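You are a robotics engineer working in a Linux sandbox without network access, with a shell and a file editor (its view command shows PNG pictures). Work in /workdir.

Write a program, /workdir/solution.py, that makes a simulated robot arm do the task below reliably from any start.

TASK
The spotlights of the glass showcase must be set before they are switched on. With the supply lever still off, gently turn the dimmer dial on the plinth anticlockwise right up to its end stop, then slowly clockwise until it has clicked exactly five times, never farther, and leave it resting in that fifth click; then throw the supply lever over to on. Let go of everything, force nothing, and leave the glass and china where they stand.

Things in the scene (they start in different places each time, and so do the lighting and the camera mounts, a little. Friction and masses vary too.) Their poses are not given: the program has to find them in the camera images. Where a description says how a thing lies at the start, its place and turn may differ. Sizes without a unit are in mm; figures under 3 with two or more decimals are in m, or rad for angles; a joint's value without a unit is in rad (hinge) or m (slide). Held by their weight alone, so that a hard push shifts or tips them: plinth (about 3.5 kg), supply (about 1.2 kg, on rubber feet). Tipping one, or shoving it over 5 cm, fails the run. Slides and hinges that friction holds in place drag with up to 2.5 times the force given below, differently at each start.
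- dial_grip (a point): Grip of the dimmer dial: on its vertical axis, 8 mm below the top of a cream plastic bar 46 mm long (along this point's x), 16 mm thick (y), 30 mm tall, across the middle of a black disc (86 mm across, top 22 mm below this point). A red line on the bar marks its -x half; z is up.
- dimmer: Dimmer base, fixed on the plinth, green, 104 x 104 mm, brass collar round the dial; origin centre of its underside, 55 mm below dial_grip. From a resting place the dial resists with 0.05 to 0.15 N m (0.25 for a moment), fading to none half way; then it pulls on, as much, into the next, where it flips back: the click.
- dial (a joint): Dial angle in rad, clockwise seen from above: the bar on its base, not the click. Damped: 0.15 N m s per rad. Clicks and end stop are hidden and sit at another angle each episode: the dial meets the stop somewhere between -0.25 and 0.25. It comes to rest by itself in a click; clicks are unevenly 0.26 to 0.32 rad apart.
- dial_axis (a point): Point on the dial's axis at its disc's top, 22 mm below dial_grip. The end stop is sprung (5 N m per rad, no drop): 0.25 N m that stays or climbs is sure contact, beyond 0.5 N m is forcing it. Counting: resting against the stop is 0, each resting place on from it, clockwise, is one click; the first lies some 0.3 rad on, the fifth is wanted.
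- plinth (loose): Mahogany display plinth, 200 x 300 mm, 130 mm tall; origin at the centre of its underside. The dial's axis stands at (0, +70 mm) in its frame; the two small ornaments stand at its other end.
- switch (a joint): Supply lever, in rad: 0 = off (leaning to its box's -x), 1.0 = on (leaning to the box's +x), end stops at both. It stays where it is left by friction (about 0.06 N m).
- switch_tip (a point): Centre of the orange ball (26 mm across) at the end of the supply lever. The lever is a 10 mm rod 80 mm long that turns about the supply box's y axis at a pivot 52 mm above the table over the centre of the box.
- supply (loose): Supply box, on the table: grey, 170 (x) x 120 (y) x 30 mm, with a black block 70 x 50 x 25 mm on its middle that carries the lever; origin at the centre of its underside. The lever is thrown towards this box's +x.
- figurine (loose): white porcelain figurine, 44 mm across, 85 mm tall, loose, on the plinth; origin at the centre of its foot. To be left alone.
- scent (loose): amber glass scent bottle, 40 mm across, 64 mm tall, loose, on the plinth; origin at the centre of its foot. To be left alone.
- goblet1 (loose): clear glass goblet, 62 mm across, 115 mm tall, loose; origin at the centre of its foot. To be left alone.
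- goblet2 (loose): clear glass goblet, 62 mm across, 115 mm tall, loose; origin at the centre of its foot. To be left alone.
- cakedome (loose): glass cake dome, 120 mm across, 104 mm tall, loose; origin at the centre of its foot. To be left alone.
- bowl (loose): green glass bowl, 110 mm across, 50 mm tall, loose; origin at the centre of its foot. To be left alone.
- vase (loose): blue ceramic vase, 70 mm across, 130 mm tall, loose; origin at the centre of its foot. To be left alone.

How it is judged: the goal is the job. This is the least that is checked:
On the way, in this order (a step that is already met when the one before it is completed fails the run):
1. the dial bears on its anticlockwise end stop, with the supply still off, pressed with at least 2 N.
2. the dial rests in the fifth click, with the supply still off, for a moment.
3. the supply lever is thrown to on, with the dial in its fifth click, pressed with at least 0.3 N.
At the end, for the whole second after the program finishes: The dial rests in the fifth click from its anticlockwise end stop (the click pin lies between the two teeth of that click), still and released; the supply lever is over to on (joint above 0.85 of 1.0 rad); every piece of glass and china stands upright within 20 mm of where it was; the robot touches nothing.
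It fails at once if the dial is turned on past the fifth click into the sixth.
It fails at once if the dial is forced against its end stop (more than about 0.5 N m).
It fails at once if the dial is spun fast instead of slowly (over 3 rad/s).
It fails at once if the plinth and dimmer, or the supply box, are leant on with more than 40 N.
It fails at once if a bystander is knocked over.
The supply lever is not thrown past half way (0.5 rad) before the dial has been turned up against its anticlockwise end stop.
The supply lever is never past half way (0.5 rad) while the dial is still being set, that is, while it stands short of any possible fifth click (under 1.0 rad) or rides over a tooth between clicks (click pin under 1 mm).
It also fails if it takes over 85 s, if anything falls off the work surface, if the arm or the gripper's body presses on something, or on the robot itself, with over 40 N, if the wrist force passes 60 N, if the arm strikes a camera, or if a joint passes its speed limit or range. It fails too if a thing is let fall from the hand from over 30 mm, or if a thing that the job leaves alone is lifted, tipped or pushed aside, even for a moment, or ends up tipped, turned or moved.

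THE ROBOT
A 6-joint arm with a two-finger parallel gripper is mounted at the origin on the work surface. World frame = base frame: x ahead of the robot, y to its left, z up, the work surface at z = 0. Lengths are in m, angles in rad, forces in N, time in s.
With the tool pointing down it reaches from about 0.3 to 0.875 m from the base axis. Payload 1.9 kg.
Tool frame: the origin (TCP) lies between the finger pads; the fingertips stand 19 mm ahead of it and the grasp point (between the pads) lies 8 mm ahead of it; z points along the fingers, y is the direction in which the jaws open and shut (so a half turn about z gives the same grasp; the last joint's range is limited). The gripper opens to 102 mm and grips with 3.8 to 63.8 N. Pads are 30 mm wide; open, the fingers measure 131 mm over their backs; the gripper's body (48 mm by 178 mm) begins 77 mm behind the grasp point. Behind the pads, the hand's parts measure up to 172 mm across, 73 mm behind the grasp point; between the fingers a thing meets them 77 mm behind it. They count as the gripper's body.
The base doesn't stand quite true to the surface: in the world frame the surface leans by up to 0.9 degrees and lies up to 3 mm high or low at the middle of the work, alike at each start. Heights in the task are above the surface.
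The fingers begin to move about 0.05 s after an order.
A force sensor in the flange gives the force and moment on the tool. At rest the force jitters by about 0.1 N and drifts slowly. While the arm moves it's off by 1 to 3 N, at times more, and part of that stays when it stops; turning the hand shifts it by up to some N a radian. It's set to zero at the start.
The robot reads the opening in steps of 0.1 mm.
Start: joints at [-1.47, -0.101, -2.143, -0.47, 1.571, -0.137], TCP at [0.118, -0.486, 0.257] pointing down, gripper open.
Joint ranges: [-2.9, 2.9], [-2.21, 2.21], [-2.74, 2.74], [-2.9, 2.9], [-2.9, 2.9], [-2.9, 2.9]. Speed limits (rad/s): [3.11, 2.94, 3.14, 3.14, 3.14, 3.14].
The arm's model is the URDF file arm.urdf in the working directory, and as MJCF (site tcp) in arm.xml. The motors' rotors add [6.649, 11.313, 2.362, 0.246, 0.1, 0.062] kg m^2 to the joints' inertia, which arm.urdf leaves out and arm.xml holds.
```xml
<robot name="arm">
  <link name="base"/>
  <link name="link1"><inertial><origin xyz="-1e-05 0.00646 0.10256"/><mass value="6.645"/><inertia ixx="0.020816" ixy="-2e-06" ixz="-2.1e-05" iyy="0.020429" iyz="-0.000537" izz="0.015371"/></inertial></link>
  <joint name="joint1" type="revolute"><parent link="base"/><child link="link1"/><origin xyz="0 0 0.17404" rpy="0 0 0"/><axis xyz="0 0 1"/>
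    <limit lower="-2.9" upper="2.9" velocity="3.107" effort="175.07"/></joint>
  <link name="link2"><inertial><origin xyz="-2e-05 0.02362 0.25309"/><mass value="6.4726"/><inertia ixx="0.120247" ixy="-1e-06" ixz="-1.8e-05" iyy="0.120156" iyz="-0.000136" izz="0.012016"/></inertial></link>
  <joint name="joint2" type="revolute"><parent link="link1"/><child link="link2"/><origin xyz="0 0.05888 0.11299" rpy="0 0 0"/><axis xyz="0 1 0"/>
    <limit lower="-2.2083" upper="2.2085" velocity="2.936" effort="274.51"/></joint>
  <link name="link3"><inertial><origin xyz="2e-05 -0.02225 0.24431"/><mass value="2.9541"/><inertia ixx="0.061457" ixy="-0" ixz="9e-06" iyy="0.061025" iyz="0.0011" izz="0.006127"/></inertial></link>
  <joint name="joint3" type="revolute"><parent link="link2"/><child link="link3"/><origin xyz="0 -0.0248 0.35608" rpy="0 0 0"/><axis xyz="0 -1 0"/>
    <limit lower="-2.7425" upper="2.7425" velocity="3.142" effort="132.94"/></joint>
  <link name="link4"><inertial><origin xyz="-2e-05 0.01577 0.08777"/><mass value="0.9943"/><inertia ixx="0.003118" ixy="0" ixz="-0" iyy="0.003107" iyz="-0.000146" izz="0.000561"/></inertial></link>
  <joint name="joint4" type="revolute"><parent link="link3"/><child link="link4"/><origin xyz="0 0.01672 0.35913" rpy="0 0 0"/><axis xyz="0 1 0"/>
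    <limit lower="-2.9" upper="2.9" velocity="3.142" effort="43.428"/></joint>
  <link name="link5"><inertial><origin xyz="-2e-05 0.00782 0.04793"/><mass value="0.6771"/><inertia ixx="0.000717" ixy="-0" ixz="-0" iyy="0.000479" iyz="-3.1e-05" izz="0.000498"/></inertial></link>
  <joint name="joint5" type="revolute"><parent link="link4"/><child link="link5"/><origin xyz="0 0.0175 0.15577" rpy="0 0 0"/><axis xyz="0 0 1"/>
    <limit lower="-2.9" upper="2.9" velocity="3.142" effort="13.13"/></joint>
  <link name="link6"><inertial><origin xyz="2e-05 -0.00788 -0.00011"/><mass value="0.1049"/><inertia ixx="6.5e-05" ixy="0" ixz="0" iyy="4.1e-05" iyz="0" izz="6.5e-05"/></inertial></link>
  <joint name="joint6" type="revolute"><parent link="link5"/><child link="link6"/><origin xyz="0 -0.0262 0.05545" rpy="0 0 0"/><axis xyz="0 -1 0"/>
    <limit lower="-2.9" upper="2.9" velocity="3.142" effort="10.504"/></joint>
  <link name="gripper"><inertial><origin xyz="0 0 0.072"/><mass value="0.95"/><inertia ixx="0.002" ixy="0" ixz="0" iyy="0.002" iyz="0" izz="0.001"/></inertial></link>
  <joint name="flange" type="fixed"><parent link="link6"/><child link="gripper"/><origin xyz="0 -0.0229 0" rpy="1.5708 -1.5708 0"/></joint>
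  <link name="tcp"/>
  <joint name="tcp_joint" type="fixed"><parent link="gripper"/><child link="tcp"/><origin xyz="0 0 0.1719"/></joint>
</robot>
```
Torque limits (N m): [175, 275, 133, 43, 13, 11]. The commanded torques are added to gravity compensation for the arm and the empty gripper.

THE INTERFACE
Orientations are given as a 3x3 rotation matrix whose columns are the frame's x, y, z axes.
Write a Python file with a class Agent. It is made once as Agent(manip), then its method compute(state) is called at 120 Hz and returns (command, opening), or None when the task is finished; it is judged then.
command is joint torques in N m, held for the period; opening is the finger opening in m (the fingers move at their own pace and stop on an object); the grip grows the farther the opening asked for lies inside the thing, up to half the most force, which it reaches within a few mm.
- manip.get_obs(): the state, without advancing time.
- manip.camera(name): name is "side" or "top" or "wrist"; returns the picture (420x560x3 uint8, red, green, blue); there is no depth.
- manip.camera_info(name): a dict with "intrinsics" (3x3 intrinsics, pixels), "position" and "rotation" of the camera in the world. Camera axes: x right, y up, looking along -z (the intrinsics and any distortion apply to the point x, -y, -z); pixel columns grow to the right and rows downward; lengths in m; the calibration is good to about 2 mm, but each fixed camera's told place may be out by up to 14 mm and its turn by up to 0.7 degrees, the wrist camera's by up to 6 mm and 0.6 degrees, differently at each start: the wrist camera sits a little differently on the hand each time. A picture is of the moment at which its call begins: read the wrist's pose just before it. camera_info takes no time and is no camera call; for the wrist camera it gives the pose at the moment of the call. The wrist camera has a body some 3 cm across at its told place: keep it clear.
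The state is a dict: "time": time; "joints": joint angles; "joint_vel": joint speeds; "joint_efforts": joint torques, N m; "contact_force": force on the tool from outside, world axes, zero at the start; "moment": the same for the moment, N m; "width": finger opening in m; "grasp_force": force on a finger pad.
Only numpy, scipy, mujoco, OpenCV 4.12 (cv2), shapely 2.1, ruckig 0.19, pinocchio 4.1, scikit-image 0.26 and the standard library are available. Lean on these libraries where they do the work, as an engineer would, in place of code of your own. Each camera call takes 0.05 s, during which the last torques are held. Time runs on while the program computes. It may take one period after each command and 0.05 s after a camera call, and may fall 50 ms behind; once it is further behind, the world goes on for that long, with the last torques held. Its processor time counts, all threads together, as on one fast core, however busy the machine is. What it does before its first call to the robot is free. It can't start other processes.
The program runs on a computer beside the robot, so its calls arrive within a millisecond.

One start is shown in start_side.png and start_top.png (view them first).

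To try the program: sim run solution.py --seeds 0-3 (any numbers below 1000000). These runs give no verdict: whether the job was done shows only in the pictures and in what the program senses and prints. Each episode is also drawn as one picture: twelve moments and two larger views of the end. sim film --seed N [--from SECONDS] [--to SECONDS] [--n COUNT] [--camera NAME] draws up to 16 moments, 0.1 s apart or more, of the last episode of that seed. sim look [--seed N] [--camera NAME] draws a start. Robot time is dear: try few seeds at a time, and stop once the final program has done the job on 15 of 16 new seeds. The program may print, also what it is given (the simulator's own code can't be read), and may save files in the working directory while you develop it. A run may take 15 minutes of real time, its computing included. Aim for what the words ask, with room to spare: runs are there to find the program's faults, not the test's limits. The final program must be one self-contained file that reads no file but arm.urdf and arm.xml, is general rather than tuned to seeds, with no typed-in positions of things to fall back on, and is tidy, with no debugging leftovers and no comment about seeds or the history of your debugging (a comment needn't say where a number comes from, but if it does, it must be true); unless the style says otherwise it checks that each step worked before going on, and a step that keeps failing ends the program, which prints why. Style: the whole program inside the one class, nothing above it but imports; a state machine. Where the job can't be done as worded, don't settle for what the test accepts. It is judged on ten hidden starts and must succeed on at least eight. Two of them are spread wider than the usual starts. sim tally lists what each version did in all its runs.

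View /workdir/start_side.png

View /workdir/start_top.png

```bash
cd /workdir; ls -la; cat arm.xml; sim --help; sim run --help; sim look --help; sim film --help; nproc; python -V
```

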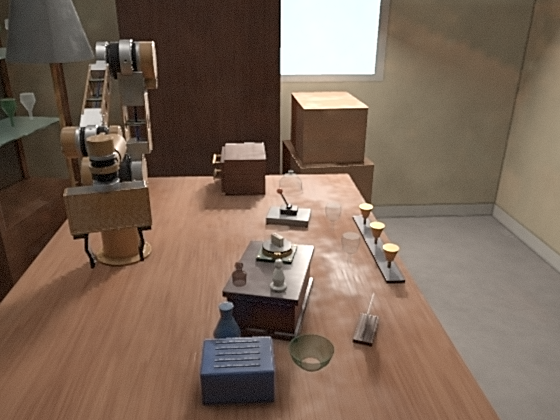

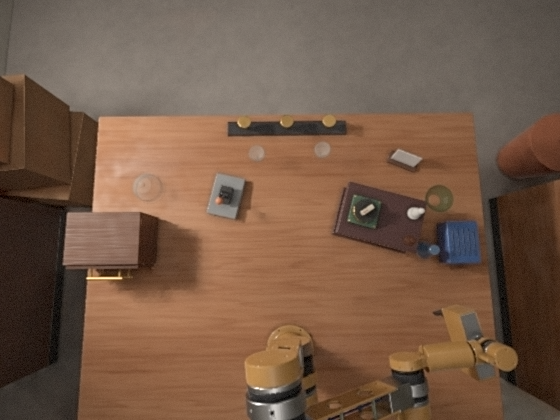

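```text
total 664
drwxr-xr-x  3 agent agent   4096 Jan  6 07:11 .
drwxr-xr-x 23 root  root    4096 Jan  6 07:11 ..
-rw-r--r--  1 agent agent   3054 Jan  1  1970 arm.urdf
-rw-r--r--  1 agent agent   2091 Jan  1  1970 arm.xml
drwxr-xr-x  2 agent agent   4096 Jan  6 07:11 pics
-rw-r--r--  1 agent agent 338325 Jan  1  1970 start_side.png
-rw-r--r--  1 agent agent 318442 Jan  1  1970 start_top.png
<mujoco model="arm">
  <compiler angle="radian" eulerseq="XYZ"/>
  <worldbody>
    <body name="link1" pos="0 0 0.17404" euler="0 0 0">
      <joint name="joint1" axis="0 0 1" range="-2.9 2.9" armature="6.65"/>
      <inertial pos="-1e-05 0.00646 0.10256" mass="6.645" fullinertia="0.020816 0.020429 0.015371 -2e-06 -2.1e-05 -0.000537"/>
      <body name="link2" pos="0 0.05888 0.11299" euler="0 0 0">
        <joint name="joint2" axis="0 1 0" range="-2.2083 2.2085" armature="11.3"/>
        <inertial pos="-2e-05 0.02362 0.25309" mass="6.4726" fullinertia="0.120247 0.120156 0.012016 -1e-06 -1.8e-05 -0.000136"/>
        <body name="link3" pos="0 -0.0248 0.35608" euler="0 0 0">
          <joint name="joint3" axis="0 -1 0" range="-2.7425 2.7425" armature="2.36"/>
          <inertial pos="2e-05 -0.02225 0.24431" mass="2.9541" fullinertia="0.061457 0.061025 0.006127 -0 9e-06 0.0011"/>
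          <body name="link4" pos="0 0.01672 0.35913" euler="0 0 0">
            <joint name="joint4" axis="0 1 0" range="-2.9 2.9" armature="0.246"/>
            <inertial pos="-2e-05 0.01577 0.08777" mass="0.9943" fullinertia="0.003118 0.003107 0.000561 0 -0 -0.000146"/>
            <body name="link5" pos="0 0.0175 0.15577" euler="0 0 0">
              <joint name="joint5" axis="0 0 1" range="-2.9 2.9" armature="0.0996"/>
              <inertial pos="-2e-05 0.00782 0.04793" mass="0.6771" fullinertia="0.000717 0.000479 0.000498 -0 -0 -3.1e-05"/>
              <body name="link6" pos="0 -0.0262 0.05545" euler="0 0 0">
                <joint name="joint6" axis="0 -1 0" range="-2.9 2.9" armature="0.0619"/>
                <inertial pos="2e-05 -0.00788 -0.00011" mass="0.1049" fullinertia="6.5e-05 4.1e-05 6.5e-05 0 0 0"/>
                <body name="gripper" pos="0 -0.0229 0" euler="1.5708 -1.5708 0">
                  <inertial pos="0 0 0.072" mass="0.95" diaginertia="0.002 0.002 0.001"/>
                  <site name="tcp" pos="0 0 0.1719"/>
                </body>
              </body>
            </body>
          </body>
        </body>
      </body>
    </body>
  </worldbody>
</mujoco>usage: sim [-h] {run,look,film,tally} ...

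positional arguments:
  {run,look,film,tally}

options:
  -h, --help            show this help message and exit
usage: sim run [-h] [--seeds SEEDS] [--film] program

positional arguments:
  program

options:
  -h, --help     show this help message and exit
  --seeds SEEDS
  --film
usage: sim look [-h] [--seed SEED] [--camera CAMERA]

options:
  -h, --help       show this help message and exit
  --seed SEED
  --camera CAMERA
usage: sim film [-h] [--seed SEED] [--from START] [--to STOP] [--n N]
                [--camera CAMERA]

options:
  -h, --help       show this help message and exit
  --seed SEED
  --from START
  --to STOP
  --n N
  --camera CAMERA
4
Python 3.13.15
```

```bash
cd /workdir; for s in 1 2 3 4 5 6; do sim look --seed $s --camera top; done; sim look --seed 1 --camera wrist; sim look --seed 1; ls pics; sim tally
```

```text
picture: /workdir/pics/look_1.png
picture: /workdir/pics/look_2.png
picture: /workdir/pics/look_3.png
picture: /workdir/pics/look_4.png
picture: /workdir/pics/look_5.png
picture: /workdir/pics/look_6.png
picture: /workdir/pics/look_7.png
picture: /workdir/pics/look_8.png
look_1.png
look_2.png
look_3.png
look_4.png
look_5.png
look_6.png
look_7.png
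look_8.png
no runs yet
```

```bash
cd /workdir; python -c "
import cv2,numpy as np
ims=[cv2.imread(f'pics/look_{i}.png') for i in range(1,9)]
print([i.shape for i in ims])
ims=[cv2.resize(i,(560,420)) for i in ims]+[ims[0][:420,:560]*0]
cv2.imwrite('m.png',np.vstack([np.hstack(ims[k:k+3]) for k in (0,3,6)]))"
```

View /workdir/m.png

```text
[(420, 560, 3), (420, 560, 3), (420, 560, 3), (420, 560, 3), (420, 560, 3), (420, 560, 3), (420, 560, 3), (420, 560, 3)]
```

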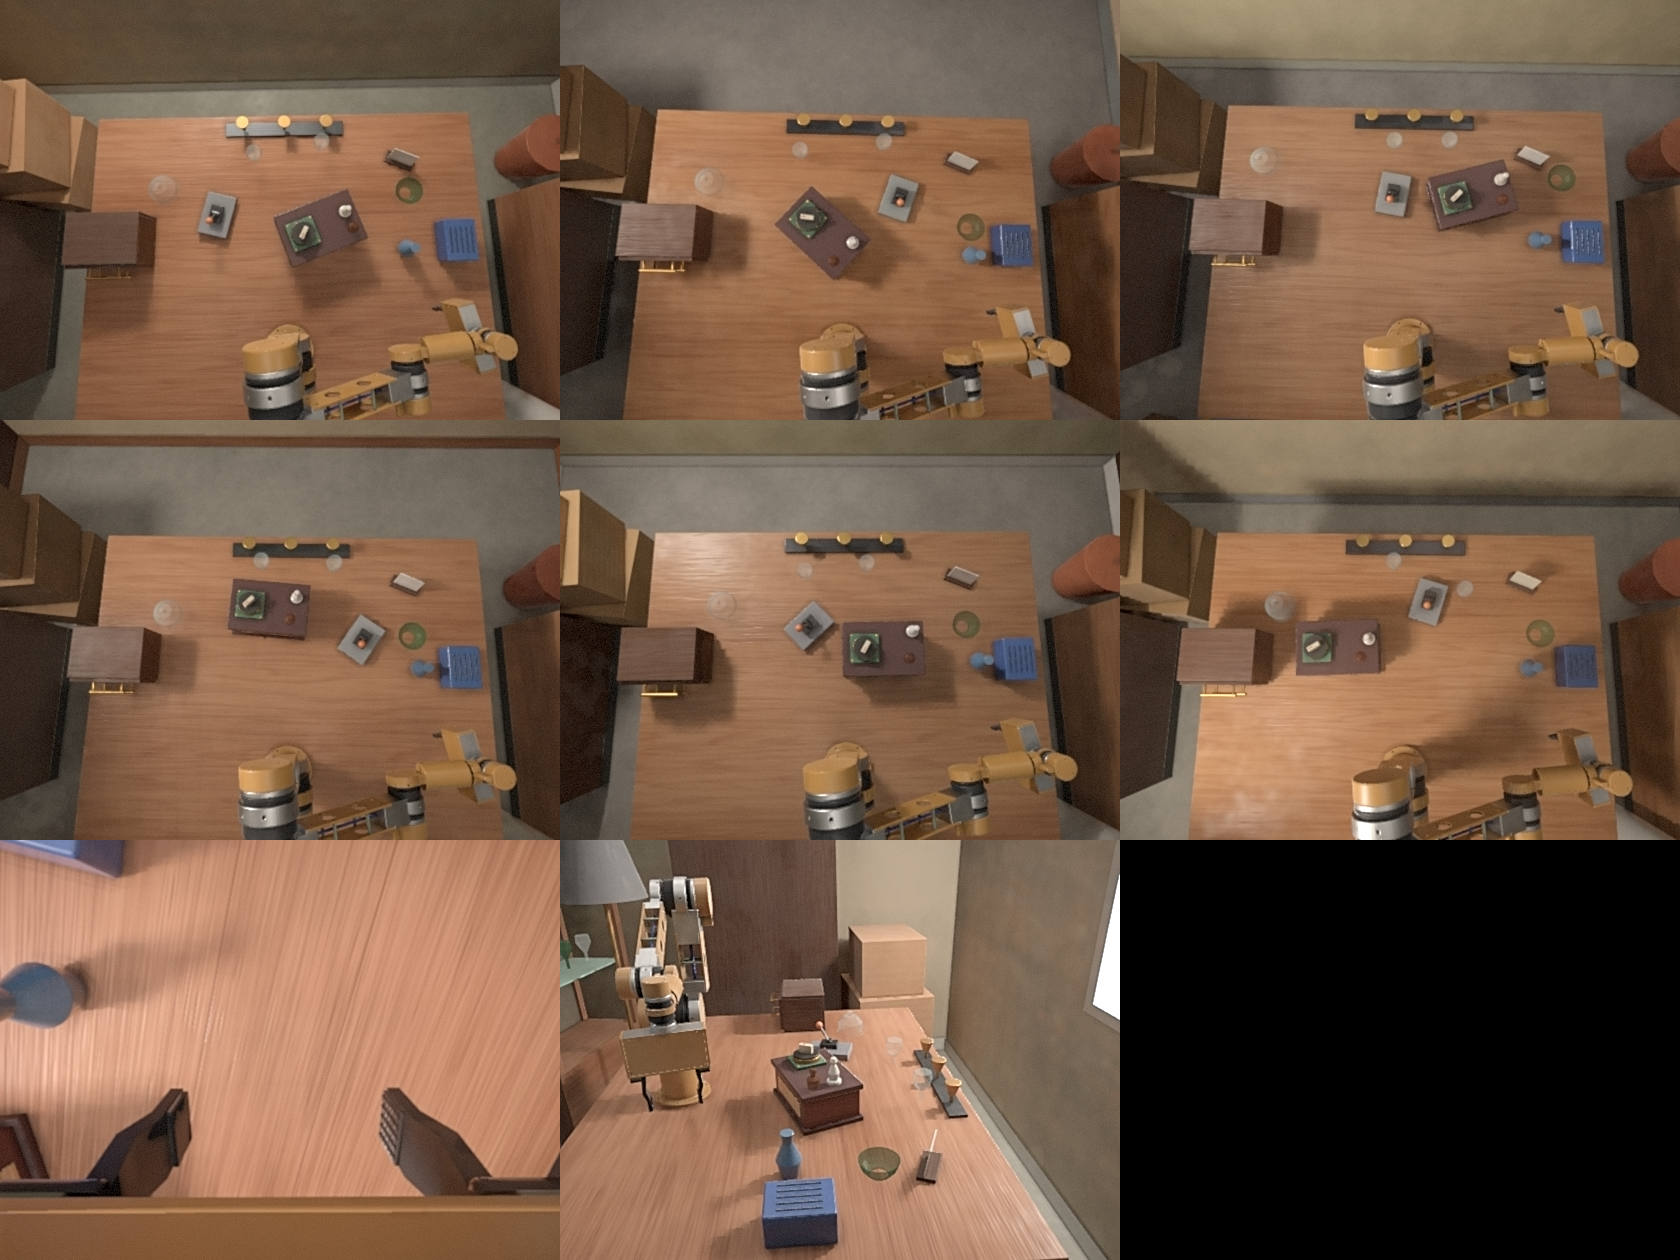

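```bash
cd /workdir; mkdir -p dev; cat > dev/probe0.py <<'E'
import numpy as np, pickle
class Agent:
    def __init__(s,m):
        s.m=m; s.n=0
        np.set_printoptions(precision=4,suppress=True)
        print(m.get_obs())
        d={}
        for c in ('top','side','wrist'):
            i=m.camera_info(c); print(c,i); d[c]=(i,m.camera(c))
        d['obs']=m.get_obs()
        pickle.dump(d,open('dev/p0.pkl','wb'))
        s.L=[]
    def compute(s,st):
        s.n+=1
        s.L.append(np.r_[st['joints'],st['joint_vel'],st['joint_efforts'],st['contact_force'],st['moment']])
        if s.n>60:
            L=np.array(s.L); print(L.mean(0)); print(L.std(0)*1e3); print(L[-1]-L[0]);return None
        return np.zeros(6),0.1
E
sim run dev/probe0.py --seeds 1
python -c "
import cv2,numpy as np
ims=[cv2.imread(f'pics/look_{i}.png')[130:290,180:380] for i in range(1,7)]
ims=[cv2.resize(i,None,fx=3,fy=3,interpolation=cv2.INTER_CUBIC) for i in ims]
cv2.imwrite('m.png',np.vstack([np.hstack(ims[k:k+3]) for k in (0,3)]))"
```

View /workdir/m.png

```text
seed 1: ran (1.95 s)
  peaks (forces smoothed over 0.04 s; joint_speed as a share of its limit): {'wrist_N': 0.03, 'joint_speed': 0.0}
  printed:
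    {'time': 0.0, 'joints': array([-1.47  , -0.1009, -2.1434, -0.4698,  1.5708, -0.137 ]), 'joint_vel': array([-0.0004,  0.0005, -0.002 , -0.0001,  0.0025,  0.0019]), 'joint_efforts': array([ -0.0326, -15.8821,  19.2087,  -4.5063,   0.0101,   0.0193]), 'contact_force': array([0., 0., 0.]), 'moment': array([0.0088, 0.0059, 0.0033]), 'grasp_force': 0.0, 'width': 0.101909}
    top {'intrinsics': array([[332.6105,   0.    , 283.213 ],
           [  0.    , 332.6105, 206.213 ],
           [  0.    ,   0.    ,   1.    ]]), 'position': array([0.3024, 0.0317, 1.339 ]), 'rotation': array([[-0.0196,  0.9839, -0.1777],
           [-0.9998, -0.0196,  0.0015],
           [-0.002 ,  0.1777,  0.9841]])}
    side {'intrinsics': array([[485.6933,   0.    , 274.8162],
           [  0.    , 485.6933, 210.2001],
           [  0.    ,   0.    ,   1.    ]]), 'position': array([ 0.43  , -1.5021,  0.8184]), 'rotation': array([[ 0.9968,  0.0496, -0.0625],
           [-0.0775,  0.4158, -0.9061],
           [-0.019 ,  0.9081,  0.4183]])}
    wrist {'intrinsics': array([[344.1446,   0.    , 278.9646],
           [  0.    , 344.1446, 212.7171],
           [  0.    ,   0.    ,   1.    ]]), 'position': array([ 0.1439, -0.5625,  0.4076]), 'rotation': array([[-0.9718,  0.2268,  0.0651],
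           [-0.236 , -0.9333, -0.2706],
           [-0.0006, -0.2783,  0.9605]])}
    [ -1.47    -0.1009  -2.1434  -0.4698   1.5708  -0.137   -0.      -0.
      -0.0002   0.      -0.0001  -0.0001  -0.0534 -15.8744  19.1839  -4.3794
      -0.0069  -0.0023   0.0021   0.0203   0.0083  -0.0018  -0.      -0.0006]
    [  0.0019   0.0017   0.0022   0.002    0.0023   0.0019   1.2808   1.2294
       1.2252   1.0889   1.2106   1.2247  17.8373  17.8518  18.9023  16.457
      20.6409  18.0114 115.2898 123.0479 148.0115   5.3312   5.4874   5.787 ]
    [ 0.     -0.      0.     -0.     -0.      0.     -0.0037  0.0018  0.0003
      0.0001 -0.0004 -0.0033 -0.0109  0.0039  0.0235  0.0025  0.005  -0.041
     -0.0473  0.0943  0.0049 -0.0039  0.0101  0.001 ]
seed 1 drawn, picture: /workdir/pics/film_1_1.png
1 run
```

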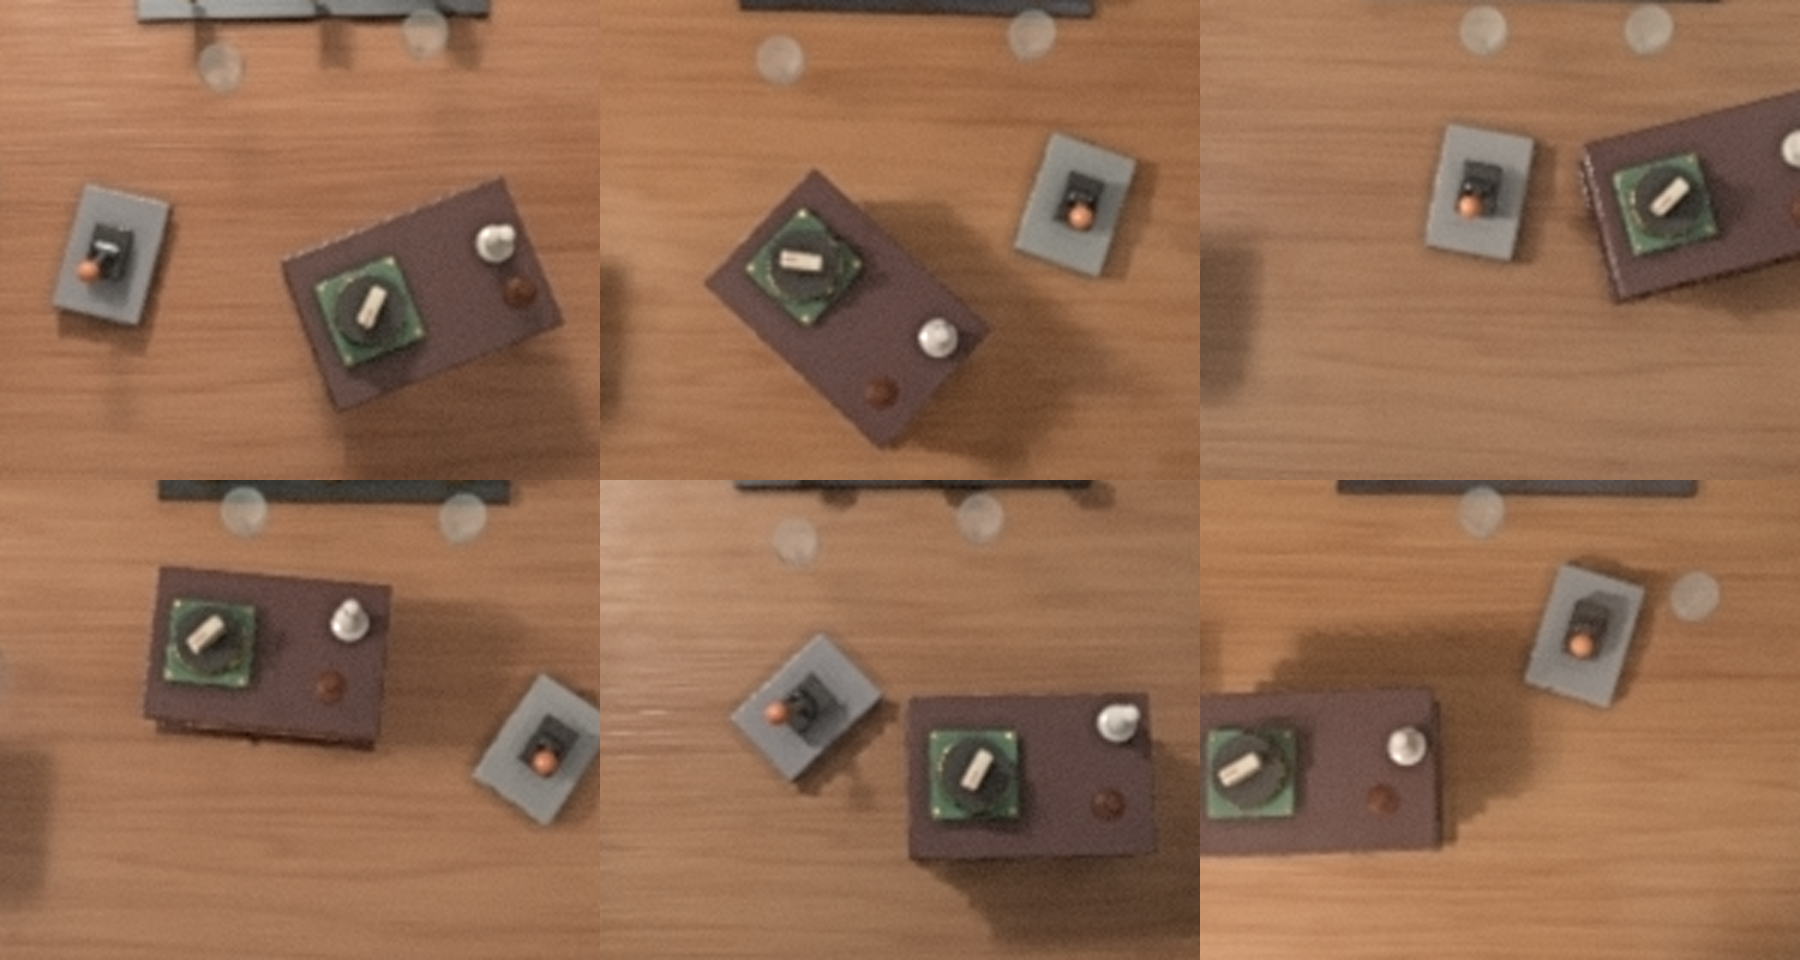

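```bash
cd /workdir; mkdir -p dev/top; for i in 1 2 3 4 5 6; do cp pics/look_$i.png dev/top/$i.png; done; time for s in $(seq 7 36); do f=$(sim look --seed $s --camera top | awk '{print $2}'); cp $f dev/top/$s.png; done; python -c "
import cv2,numpy as np
ims=[cv2.imread(f'dev/top/{i}.png')[95:305,120:480] for i in range(7,37)]
cv2.imwrite('m.png',np.vstack([np.hstack(ims[k:k+5]) for k in range(0,30,5)]))"; sim tally
```

View /workdir/m.png

```text
version 1, dev/probe0.py: 1 runs, on seeds 1; peak wrist force 0 N, highest fall 0 mm, largest shift of a thing to be left alone 0 mm
The program as it stands hasn't run.

real	1m11.808s
user	0m1.142s
sys	0m0.353s
```

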